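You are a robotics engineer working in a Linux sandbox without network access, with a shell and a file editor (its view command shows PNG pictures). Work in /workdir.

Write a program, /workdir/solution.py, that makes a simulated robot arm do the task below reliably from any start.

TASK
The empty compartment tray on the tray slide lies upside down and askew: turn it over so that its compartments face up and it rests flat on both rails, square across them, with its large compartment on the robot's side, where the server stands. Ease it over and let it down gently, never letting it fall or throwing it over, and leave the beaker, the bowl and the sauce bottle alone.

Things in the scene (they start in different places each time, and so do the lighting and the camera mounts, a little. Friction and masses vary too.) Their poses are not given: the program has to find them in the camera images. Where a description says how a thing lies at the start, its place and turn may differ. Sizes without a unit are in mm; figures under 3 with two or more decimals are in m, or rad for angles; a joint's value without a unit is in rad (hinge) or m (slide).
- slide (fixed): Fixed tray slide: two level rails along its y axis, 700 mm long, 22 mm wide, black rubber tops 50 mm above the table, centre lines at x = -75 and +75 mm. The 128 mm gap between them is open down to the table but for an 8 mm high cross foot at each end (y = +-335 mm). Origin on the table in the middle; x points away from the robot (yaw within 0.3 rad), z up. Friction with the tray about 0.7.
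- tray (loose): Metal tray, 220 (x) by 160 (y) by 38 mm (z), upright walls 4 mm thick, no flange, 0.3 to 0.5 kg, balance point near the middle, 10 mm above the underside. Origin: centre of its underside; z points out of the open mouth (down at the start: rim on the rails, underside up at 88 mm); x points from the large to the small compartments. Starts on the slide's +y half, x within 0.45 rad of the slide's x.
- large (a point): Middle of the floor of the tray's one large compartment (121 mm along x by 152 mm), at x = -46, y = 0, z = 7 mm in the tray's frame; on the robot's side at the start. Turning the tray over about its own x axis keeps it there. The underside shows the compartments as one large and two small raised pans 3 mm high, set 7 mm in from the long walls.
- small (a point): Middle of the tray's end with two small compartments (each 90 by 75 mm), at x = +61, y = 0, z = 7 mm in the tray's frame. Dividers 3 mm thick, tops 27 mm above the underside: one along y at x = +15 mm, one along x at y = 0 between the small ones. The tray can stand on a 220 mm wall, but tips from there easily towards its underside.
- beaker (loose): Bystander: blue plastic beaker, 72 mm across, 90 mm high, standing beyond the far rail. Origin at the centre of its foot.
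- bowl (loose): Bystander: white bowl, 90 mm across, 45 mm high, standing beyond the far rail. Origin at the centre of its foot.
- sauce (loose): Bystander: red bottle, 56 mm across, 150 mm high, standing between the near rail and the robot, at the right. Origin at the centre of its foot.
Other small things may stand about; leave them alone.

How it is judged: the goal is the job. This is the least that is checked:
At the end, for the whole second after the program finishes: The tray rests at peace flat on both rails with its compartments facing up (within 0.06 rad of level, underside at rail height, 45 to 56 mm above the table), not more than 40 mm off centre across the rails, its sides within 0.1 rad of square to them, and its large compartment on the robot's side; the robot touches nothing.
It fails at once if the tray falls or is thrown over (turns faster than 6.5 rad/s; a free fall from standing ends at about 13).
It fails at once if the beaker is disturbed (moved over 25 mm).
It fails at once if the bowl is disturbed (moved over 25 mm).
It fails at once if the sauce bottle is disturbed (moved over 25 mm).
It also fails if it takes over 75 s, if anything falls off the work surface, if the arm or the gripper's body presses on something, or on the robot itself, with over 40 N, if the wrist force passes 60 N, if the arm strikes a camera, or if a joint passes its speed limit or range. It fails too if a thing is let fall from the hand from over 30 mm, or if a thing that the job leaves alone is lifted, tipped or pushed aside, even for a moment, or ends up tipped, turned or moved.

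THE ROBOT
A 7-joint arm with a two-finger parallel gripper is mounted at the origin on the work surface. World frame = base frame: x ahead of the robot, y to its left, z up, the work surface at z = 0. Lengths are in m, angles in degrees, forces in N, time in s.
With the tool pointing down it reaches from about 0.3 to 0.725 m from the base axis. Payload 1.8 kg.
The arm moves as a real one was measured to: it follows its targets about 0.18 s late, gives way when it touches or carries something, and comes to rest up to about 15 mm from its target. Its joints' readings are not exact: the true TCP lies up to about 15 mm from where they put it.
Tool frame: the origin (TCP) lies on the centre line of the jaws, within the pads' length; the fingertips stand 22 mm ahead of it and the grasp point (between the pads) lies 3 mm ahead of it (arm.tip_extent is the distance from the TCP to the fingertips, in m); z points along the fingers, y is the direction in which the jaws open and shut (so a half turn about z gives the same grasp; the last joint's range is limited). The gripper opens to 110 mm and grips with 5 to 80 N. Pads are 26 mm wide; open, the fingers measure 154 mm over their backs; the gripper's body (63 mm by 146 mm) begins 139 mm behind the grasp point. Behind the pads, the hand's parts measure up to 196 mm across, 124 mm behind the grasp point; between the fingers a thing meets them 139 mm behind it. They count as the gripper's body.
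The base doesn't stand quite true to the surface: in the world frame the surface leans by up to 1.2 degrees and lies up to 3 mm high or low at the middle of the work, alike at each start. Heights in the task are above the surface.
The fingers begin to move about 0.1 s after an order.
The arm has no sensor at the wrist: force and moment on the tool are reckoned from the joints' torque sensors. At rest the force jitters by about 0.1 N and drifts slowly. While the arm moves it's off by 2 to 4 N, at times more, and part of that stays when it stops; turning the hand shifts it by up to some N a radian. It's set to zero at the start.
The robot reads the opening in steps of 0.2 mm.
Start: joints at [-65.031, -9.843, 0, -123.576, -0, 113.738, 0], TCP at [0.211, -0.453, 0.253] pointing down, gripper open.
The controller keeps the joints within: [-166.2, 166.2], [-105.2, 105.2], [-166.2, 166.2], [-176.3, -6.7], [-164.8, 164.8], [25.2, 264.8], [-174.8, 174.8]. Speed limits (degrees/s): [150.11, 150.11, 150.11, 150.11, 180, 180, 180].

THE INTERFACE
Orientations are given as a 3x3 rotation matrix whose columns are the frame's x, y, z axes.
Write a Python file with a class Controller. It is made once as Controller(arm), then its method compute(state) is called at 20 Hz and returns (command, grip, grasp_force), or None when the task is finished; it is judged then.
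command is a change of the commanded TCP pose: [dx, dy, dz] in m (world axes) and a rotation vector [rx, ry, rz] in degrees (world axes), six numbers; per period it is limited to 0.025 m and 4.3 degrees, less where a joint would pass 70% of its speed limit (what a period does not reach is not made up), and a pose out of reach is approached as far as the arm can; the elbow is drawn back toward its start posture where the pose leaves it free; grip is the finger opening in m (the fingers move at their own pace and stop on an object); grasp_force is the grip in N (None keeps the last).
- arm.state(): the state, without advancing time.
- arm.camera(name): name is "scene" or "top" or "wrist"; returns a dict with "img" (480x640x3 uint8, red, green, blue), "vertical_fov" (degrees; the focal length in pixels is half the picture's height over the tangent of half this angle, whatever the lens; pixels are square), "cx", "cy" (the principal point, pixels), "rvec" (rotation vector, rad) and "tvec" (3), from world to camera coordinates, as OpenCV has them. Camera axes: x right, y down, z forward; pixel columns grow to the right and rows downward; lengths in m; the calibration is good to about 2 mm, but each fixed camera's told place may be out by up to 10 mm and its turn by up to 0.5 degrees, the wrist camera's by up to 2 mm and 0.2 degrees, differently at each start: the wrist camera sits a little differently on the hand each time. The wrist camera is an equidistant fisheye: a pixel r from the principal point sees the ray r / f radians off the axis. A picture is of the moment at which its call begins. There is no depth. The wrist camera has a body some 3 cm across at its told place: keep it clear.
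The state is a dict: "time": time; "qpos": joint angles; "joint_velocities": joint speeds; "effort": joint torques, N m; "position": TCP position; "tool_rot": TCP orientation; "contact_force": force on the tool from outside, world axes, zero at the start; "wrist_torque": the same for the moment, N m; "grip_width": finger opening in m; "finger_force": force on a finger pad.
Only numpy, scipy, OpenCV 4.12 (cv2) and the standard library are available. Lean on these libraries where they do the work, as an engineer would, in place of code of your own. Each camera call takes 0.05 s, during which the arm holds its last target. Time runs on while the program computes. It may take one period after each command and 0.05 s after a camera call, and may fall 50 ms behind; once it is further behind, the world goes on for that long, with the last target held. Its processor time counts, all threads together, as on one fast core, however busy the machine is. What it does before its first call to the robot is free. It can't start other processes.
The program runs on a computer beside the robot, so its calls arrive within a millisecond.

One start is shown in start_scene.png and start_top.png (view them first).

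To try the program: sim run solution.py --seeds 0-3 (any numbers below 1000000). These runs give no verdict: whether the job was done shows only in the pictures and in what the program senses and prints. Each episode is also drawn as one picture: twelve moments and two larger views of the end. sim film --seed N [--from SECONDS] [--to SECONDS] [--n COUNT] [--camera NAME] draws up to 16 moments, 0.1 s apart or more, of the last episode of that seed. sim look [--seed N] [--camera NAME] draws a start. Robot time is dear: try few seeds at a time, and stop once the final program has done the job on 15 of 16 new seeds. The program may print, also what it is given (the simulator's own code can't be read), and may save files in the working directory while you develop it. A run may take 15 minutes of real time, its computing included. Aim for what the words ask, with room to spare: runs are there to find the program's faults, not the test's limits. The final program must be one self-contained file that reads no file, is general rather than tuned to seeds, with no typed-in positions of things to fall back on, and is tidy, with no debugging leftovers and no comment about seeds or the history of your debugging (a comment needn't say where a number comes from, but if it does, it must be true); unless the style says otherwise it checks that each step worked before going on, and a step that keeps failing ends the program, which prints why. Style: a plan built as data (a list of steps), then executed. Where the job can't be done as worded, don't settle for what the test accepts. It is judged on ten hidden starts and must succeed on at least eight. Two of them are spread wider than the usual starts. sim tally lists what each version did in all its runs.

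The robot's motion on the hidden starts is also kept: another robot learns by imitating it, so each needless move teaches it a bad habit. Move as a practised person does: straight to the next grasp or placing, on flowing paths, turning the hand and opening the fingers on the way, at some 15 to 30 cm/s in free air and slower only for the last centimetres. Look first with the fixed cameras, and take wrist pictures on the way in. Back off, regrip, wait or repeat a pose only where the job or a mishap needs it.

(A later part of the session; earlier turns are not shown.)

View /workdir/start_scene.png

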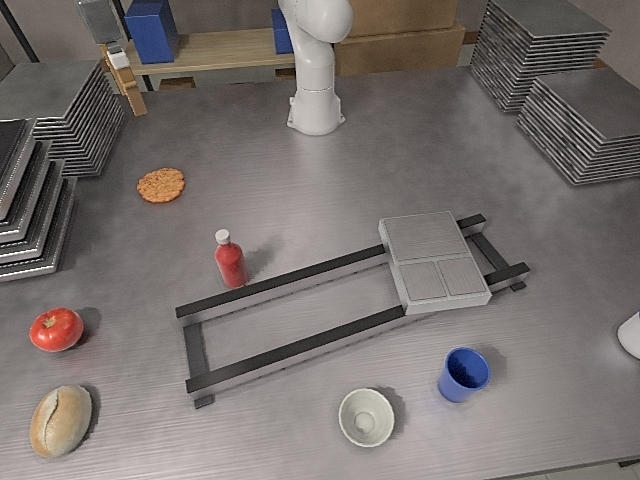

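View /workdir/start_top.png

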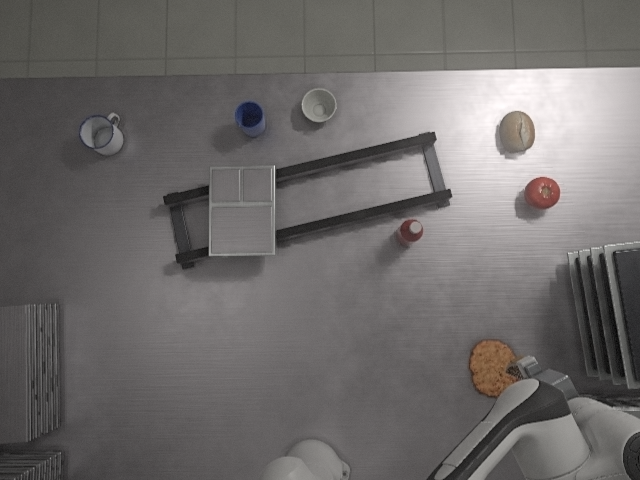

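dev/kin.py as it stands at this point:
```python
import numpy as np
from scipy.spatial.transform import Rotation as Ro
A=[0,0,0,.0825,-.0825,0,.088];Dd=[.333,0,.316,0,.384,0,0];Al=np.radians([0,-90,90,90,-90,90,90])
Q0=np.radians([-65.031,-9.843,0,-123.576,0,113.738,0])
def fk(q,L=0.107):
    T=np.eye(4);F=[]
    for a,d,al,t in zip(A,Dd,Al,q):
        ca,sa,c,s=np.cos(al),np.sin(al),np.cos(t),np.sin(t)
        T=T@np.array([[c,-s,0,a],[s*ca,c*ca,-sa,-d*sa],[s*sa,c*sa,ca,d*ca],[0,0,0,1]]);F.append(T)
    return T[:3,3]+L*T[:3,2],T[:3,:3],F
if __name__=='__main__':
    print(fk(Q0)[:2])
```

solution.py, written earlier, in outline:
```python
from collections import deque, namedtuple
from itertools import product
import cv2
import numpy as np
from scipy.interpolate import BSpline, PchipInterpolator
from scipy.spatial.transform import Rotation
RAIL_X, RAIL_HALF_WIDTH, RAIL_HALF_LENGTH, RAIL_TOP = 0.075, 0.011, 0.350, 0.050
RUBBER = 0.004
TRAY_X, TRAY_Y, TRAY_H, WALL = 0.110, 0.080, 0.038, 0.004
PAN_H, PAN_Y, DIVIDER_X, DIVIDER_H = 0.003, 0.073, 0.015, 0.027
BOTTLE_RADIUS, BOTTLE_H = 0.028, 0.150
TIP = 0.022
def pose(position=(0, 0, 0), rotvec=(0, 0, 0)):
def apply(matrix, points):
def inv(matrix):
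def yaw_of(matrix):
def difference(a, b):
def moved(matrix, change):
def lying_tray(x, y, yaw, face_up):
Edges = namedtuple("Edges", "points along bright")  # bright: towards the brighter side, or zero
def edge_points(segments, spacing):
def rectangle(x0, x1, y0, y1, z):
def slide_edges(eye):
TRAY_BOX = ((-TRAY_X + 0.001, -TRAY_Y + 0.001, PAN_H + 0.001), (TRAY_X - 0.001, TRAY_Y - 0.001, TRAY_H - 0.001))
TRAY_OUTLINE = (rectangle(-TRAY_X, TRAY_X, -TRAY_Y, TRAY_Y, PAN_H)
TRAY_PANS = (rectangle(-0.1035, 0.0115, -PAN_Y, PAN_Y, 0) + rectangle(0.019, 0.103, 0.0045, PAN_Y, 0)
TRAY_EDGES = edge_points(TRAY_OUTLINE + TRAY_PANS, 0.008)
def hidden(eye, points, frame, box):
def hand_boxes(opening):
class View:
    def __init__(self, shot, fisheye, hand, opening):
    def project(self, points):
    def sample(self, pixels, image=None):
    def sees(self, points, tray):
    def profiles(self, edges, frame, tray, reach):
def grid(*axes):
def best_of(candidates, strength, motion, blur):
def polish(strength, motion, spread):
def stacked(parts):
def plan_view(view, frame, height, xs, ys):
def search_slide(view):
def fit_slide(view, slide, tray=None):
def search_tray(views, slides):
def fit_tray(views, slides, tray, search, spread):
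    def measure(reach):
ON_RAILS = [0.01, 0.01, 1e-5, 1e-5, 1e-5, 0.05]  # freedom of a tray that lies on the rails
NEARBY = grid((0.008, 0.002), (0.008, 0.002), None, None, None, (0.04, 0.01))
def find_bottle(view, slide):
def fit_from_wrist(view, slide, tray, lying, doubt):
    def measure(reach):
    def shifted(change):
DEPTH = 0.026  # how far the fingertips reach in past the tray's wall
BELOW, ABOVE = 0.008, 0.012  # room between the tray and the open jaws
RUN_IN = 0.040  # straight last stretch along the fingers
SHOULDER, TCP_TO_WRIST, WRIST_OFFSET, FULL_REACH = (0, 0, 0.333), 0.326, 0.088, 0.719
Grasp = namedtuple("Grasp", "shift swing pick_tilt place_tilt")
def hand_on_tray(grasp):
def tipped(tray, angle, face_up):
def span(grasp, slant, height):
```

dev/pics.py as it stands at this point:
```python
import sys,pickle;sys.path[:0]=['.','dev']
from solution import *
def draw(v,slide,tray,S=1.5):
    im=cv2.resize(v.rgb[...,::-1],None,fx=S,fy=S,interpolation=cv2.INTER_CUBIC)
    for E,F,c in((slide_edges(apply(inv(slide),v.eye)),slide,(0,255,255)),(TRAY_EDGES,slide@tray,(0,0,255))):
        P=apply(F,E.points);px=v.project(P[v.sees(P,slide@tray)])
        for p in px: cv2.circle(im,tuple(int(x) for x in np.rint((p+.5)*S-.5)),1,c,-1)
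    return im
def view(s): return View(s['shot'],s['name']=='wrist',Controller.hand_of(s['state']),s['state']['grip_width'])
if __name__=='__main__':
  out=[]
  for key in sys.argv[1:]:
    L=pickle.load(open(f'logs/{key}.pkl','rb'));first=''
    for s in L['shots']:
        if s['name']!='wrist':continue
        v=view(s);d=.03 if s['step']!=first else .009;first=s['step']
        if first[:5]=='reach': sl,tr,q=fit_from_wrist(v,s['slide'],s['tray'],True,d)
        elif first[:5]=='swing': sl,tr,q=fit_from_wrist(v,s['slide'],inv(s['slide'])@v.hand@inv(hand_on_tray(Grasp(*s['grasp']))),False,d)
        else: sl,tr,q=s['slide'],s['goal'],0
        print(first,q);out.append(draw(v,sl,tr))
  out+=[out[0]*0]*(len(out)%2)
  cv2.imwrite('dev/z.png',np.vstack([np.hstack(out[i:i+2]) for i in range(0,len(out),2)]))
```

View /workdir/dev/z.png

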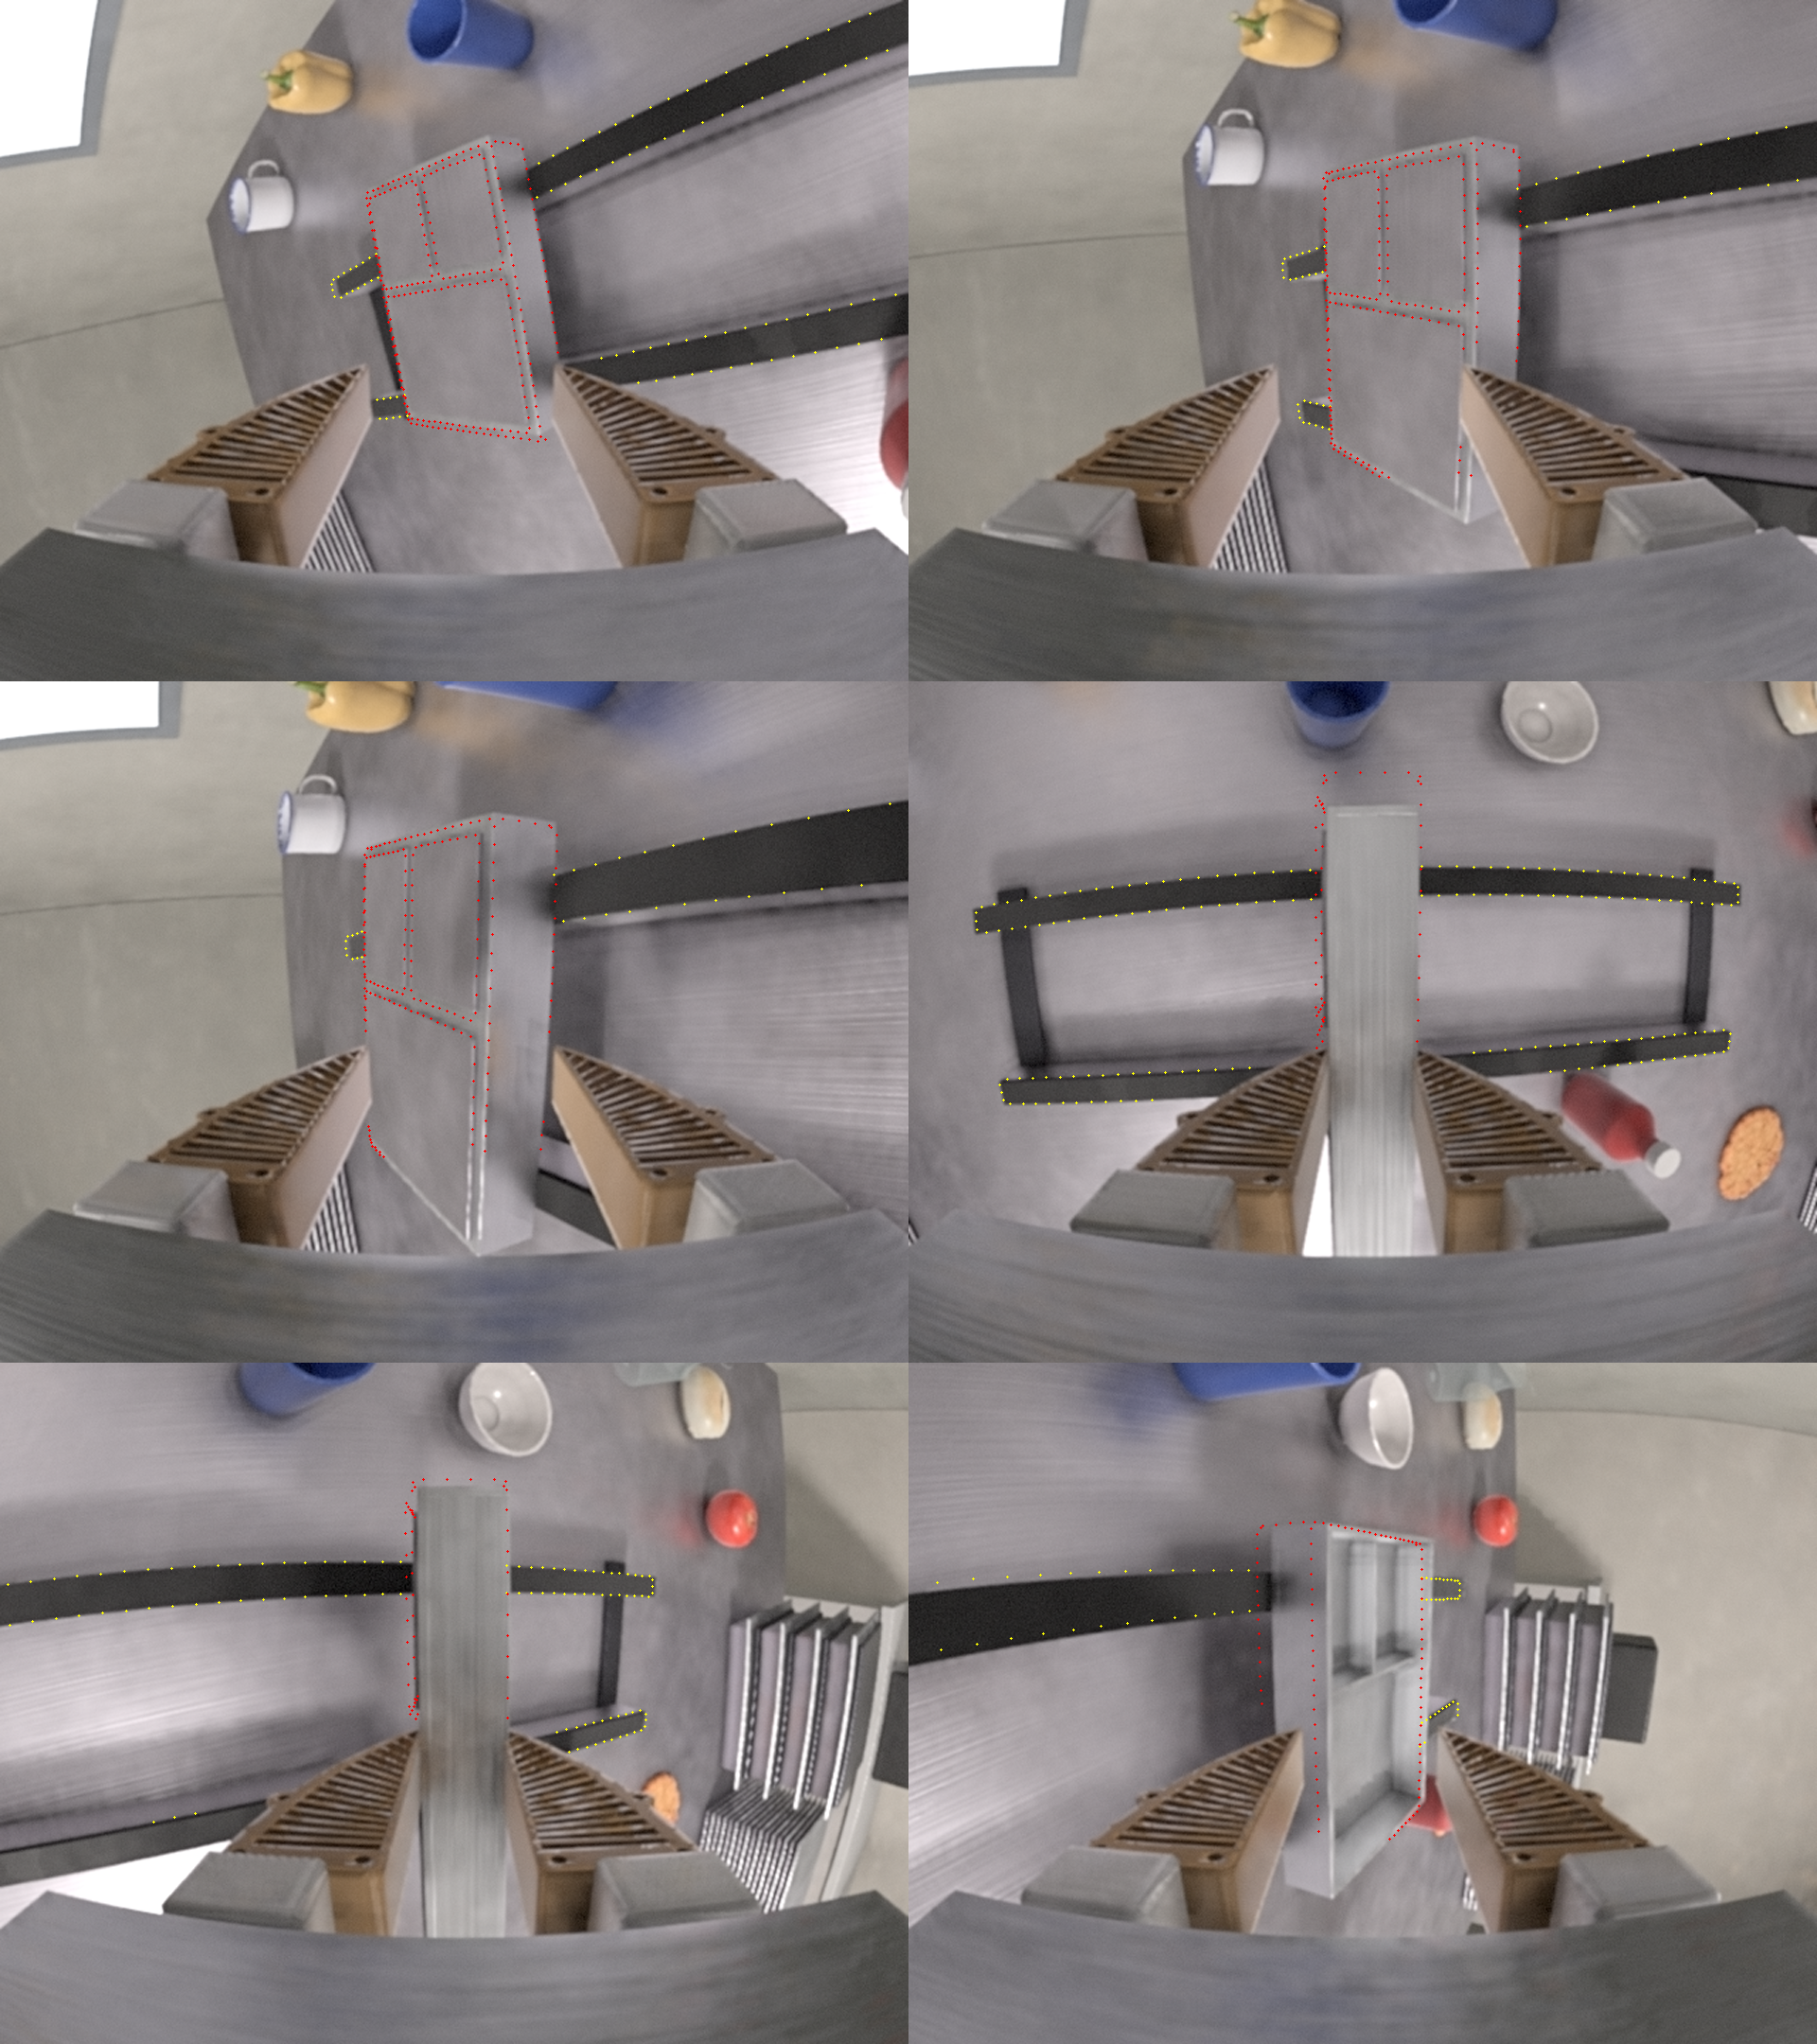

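```bash
cd /workdir; cat > dev/id.py <<'E'
import sys,pickle;sys.path[:0]=['.','dev']
from solution import *
from kin import fk
np.set_printoptions(precision=3,suppress=True,linewidth=190)
def jac(q):
    p,R,F=fk(q,.326);return np.array([np.r_[np.cross(T[:3,2],p-T[:3,3]),T[:3,2]] for T in F]).T
W=np.repeat([1,.3],3)
for delay in(0,.025,.05,.075,.1):
  for v0 in(.005,.02,.05):
    A=[];b=[]
    for key in sys.argv[1:]:
      log=pickle.load(open(f'logs/{key}.pkl','rb'))['log'];T=np.array([l['st']['time'] for l in log])
      for i in range(8,len(log)-1):
        st=log[i]['st'];q=np.radians(st['qpos']);v=np.radians(st['joint_velocities']);H=Controller.hand_of(st);J=jac(q)
        a=(np.radians(log[i+1]['st']['joint_velocities'])-np.radians(log[i-1]['st']['joint_velocities']))/(T[i+1]-T[i-1])
        E=np.array([difference(x['command'],H) for x in log[i-5:i+1]]);e=np.array([np.interp(T[i]-delay,T[i-5:i+1],c) for c in E.T])
        load=J.T@np.r_[0,0,1,0,0,0]*(log[i]['step'][:5]=='swing')
        A.append(W[:,None]*np.hstack([J*v,J*np.tanh(v/v0),J*a,J*load]));b.append(W*e)
    A=np.vstack(A);b=np.concatenate(b);x=np.linalg.lstsq(A,b,rcond=1e-6)[0]
    print(delay,v0,'rms',(A@x-b).reshape(-1,6).std(0)*1000)
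    if v0==.02: print(x.reshape(4,7)*[[1],[57.3],[1],[1]])
for l in log[::8]: print(round(l['st']['time'],2),l['st']['qpos'].round(1))
E
python3 dev/id.py -0.0657
```

```text
0 0.005 rms [5.807 3.894 5.951 5.738 4.235 4.119]
0 0.02 rms [5.717 3.839 6.002 5.685 4.046 4.084]
[[ 0.207  0.221  0.21   0.243  0.23   0.217  0.241]
 [ 0.003  0.424  0.16   0.457  0.882  0.496  1.326]
 [ 0.021  0.021  0.01   0.021  0.017  0.018  0.019]
 [ 0.     0.025 -0.093 -0.005  0.024  0.101 -0.   ]]
0 0.05 rms [5.747 3.831 6.071 5.682 3.997 4.213]
0.025 0.005 rms [5.654 3.494 5.578 5.354 4.031 3.9  ]
0.025 0.02 rms [5.568 3.439 5.626 5.3   3.839 3.868]
[[ 0.185  0.198  0.19   0.224  0.206  0.195  0.216]
 [ 0.006  0.416  0.15   0.425  0.87   0.479  1.343]
 [ 0.018  0.018  0.007  0.018  0.015  0.015  0.016]
 [ 0.     0.024 -0.088 -0.009  0.031  0.1   -0.   ]]
0.025 0.05 rms [5.599 3.428 5.705 5.287 3.792 4.011]
0.05 0.005 rms [5.532 3.139 5.279 5.031 3.861 3.705]
0.05 0.02 rms [5.448 3.085 5.322 4.975 3.667 3.677]
[[ 0.163  0.176  0.17   0.206  0.183  0.172  0.192]
 [ 0.01   0.409  0.14   0.392  0.857  0.462  1.36 ]
 [ 0.015  0.015  0.004  0.014  0.013  0.012  0.013]
 [ 0.     0.024 -0.084 -0.013  0.038  0.099 -0.   ]]
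0.05 0.05 rms [5.48  3.071 5.411 4.953 3.622 3.833]
0.075 0.005 rms [5.445 2.877 5.079 4.819 3.742 3.547]
0.075 0.02 rms [5.365 2.824 5.118 4.762 3.546 3.522]
[[ 0.14   0.152  0.149  0.186  0.159  0.149  0.167]
 [ 0.011  0.4    0.13   0.363  0.844  0.447  1.376]
 [ 0.012  0.012  0.002  0.011  0.011  0.01   0.01 ]
 [ 0.     0.024 -0.079 -0.017  0.043  0.098 -0.   ]]
0.075 0.05 rms [5.397 2.809 5.212 4.731 3.502 3.69 ]
0.1 0.005 rms [5.385 2.666 4.937 4.656 3.656 3.412]
0.1 0.02 rms [5.308 2.615 4.97  4.599 3.46  3.39 ]
[[ 0.117  0.129  0.128  0.166  0.135  0.126  0.142]
 [ 0.012  0.39   0.121  0.335  0.831  0.432  1.391]
 [ 0.01   0.009 -0.001  0.009  0.01   0.007  0.007]
 [ 0.     0.023 -0.073 -0.021  0.049  0.096 -0.   ]]
0.1 0.05 rms [5.339 2.598 5.068 4.559 3.417 3.571]
0.0 [ -65.    -9.9    0.  -123.5   -0.   113.7   -0. ]
0.8 [ -64.7   -9.9    0.  -123.5    0.1  113.4    0. ]
1.2 [ -59.8  -13.5    1.8 -125.1    8.7  107.4   -2.4]
1.6 [ -52.8  -18.3    2.8 -129.9   19.7  103.9   -7. ]
2.0 [ -44.9  -18.5    3.3 -133.7   31.   103.8  -12.6]
2.4 [ -36.8  -12.4    4.1 -134.8   43.3  106.7  -21.8]
2.85 [ -31.2    2.8    5.7 -131.9   55.9  108.9  -39.4]
3.35 [ -31.    21.8    6.7 -125.4   60.8  110.3  -54.3]
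3.75 [ -30.3   23.7    9.6 -125.3   63.2  114.5  -55.3]
4.15 [ -29.4   23.7   11.2 -126.4   64.8  117.5  -55.3]
4.55 [ -29.4   23.6   11.2 -127.2   64.9  118.   -55.3]
4.95 [ -29.6   22.5   11.2 -127.8   64.9  118.   -54.5]
5.35 [ -29.7   21.5   11.2 -128.2   64.9  118.   -53.7]
5.75 [ -29.7   16.3   11.3 -129.1   64.9  115.7  -49.8]
6.15 [ -29.1   11.3   12.2 -129.9   64.6  114.   -45.9]
6.55 [ -29.1   11.2   12.1 -130.    64.6  113.8  -45.7]
6.95 [ -28.3   10.2   11.9 -130.1   62.9  114.1  -43.3]
7.35 [ -22.3    0.2   12.5 -128.3   44.7  118.2  -24.5]
7.75 [ -17.5   -4.7   14.9 -123.3   20.4  118.2   -2.5]
8.15 [ -11.7   -2.9   18.1 -115.5   -1.1  111.1   14.6]
8.6 [  -2.9    5.8   19.6 -109.3  -22.9  102.9   29.6]
9.05 [   8.9   19.4   16.9 -103.4  -40.6   92.9   43.5]
9.45 [ 19.1  31.9  10.2 -98.8 -49.   86.   51.3]
9.85 [ 25.9  37.5   4.3 -95.7 -50.6  83.7  53.3]
10.25 [ 28.6  37.4   0.6 -95.5 -49.6  84.6  53.3]
10.65 [ 31.1  37.1  -2.1 -95.6 -47.5  85.6  52. ]
11.05 [ 33.4  38.9  -4.2 -96.  -45.4  88.5  51.9]
11.45 [ 35.5  42.3  -6.6 -96.  -44.   91.   51.9]
11.85 [ 37.2  42.8  -8.9 -95.6 -42.7  91.7  52. ]
12.25 [ 38.7  43.3 -10.6 -95.  -41.5  92.1  52. ]
12.65 [ 41.6  44.5 -11.1 -89.9 -39.3  88.6  51.9]
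13.05 [ 44.8  44.4 -12.5 -82.9 -38.1  81.4  47.8]
13.45 [ 45.   44.4 -13.6 -82.4 -37.3  81.1  45.9]
```

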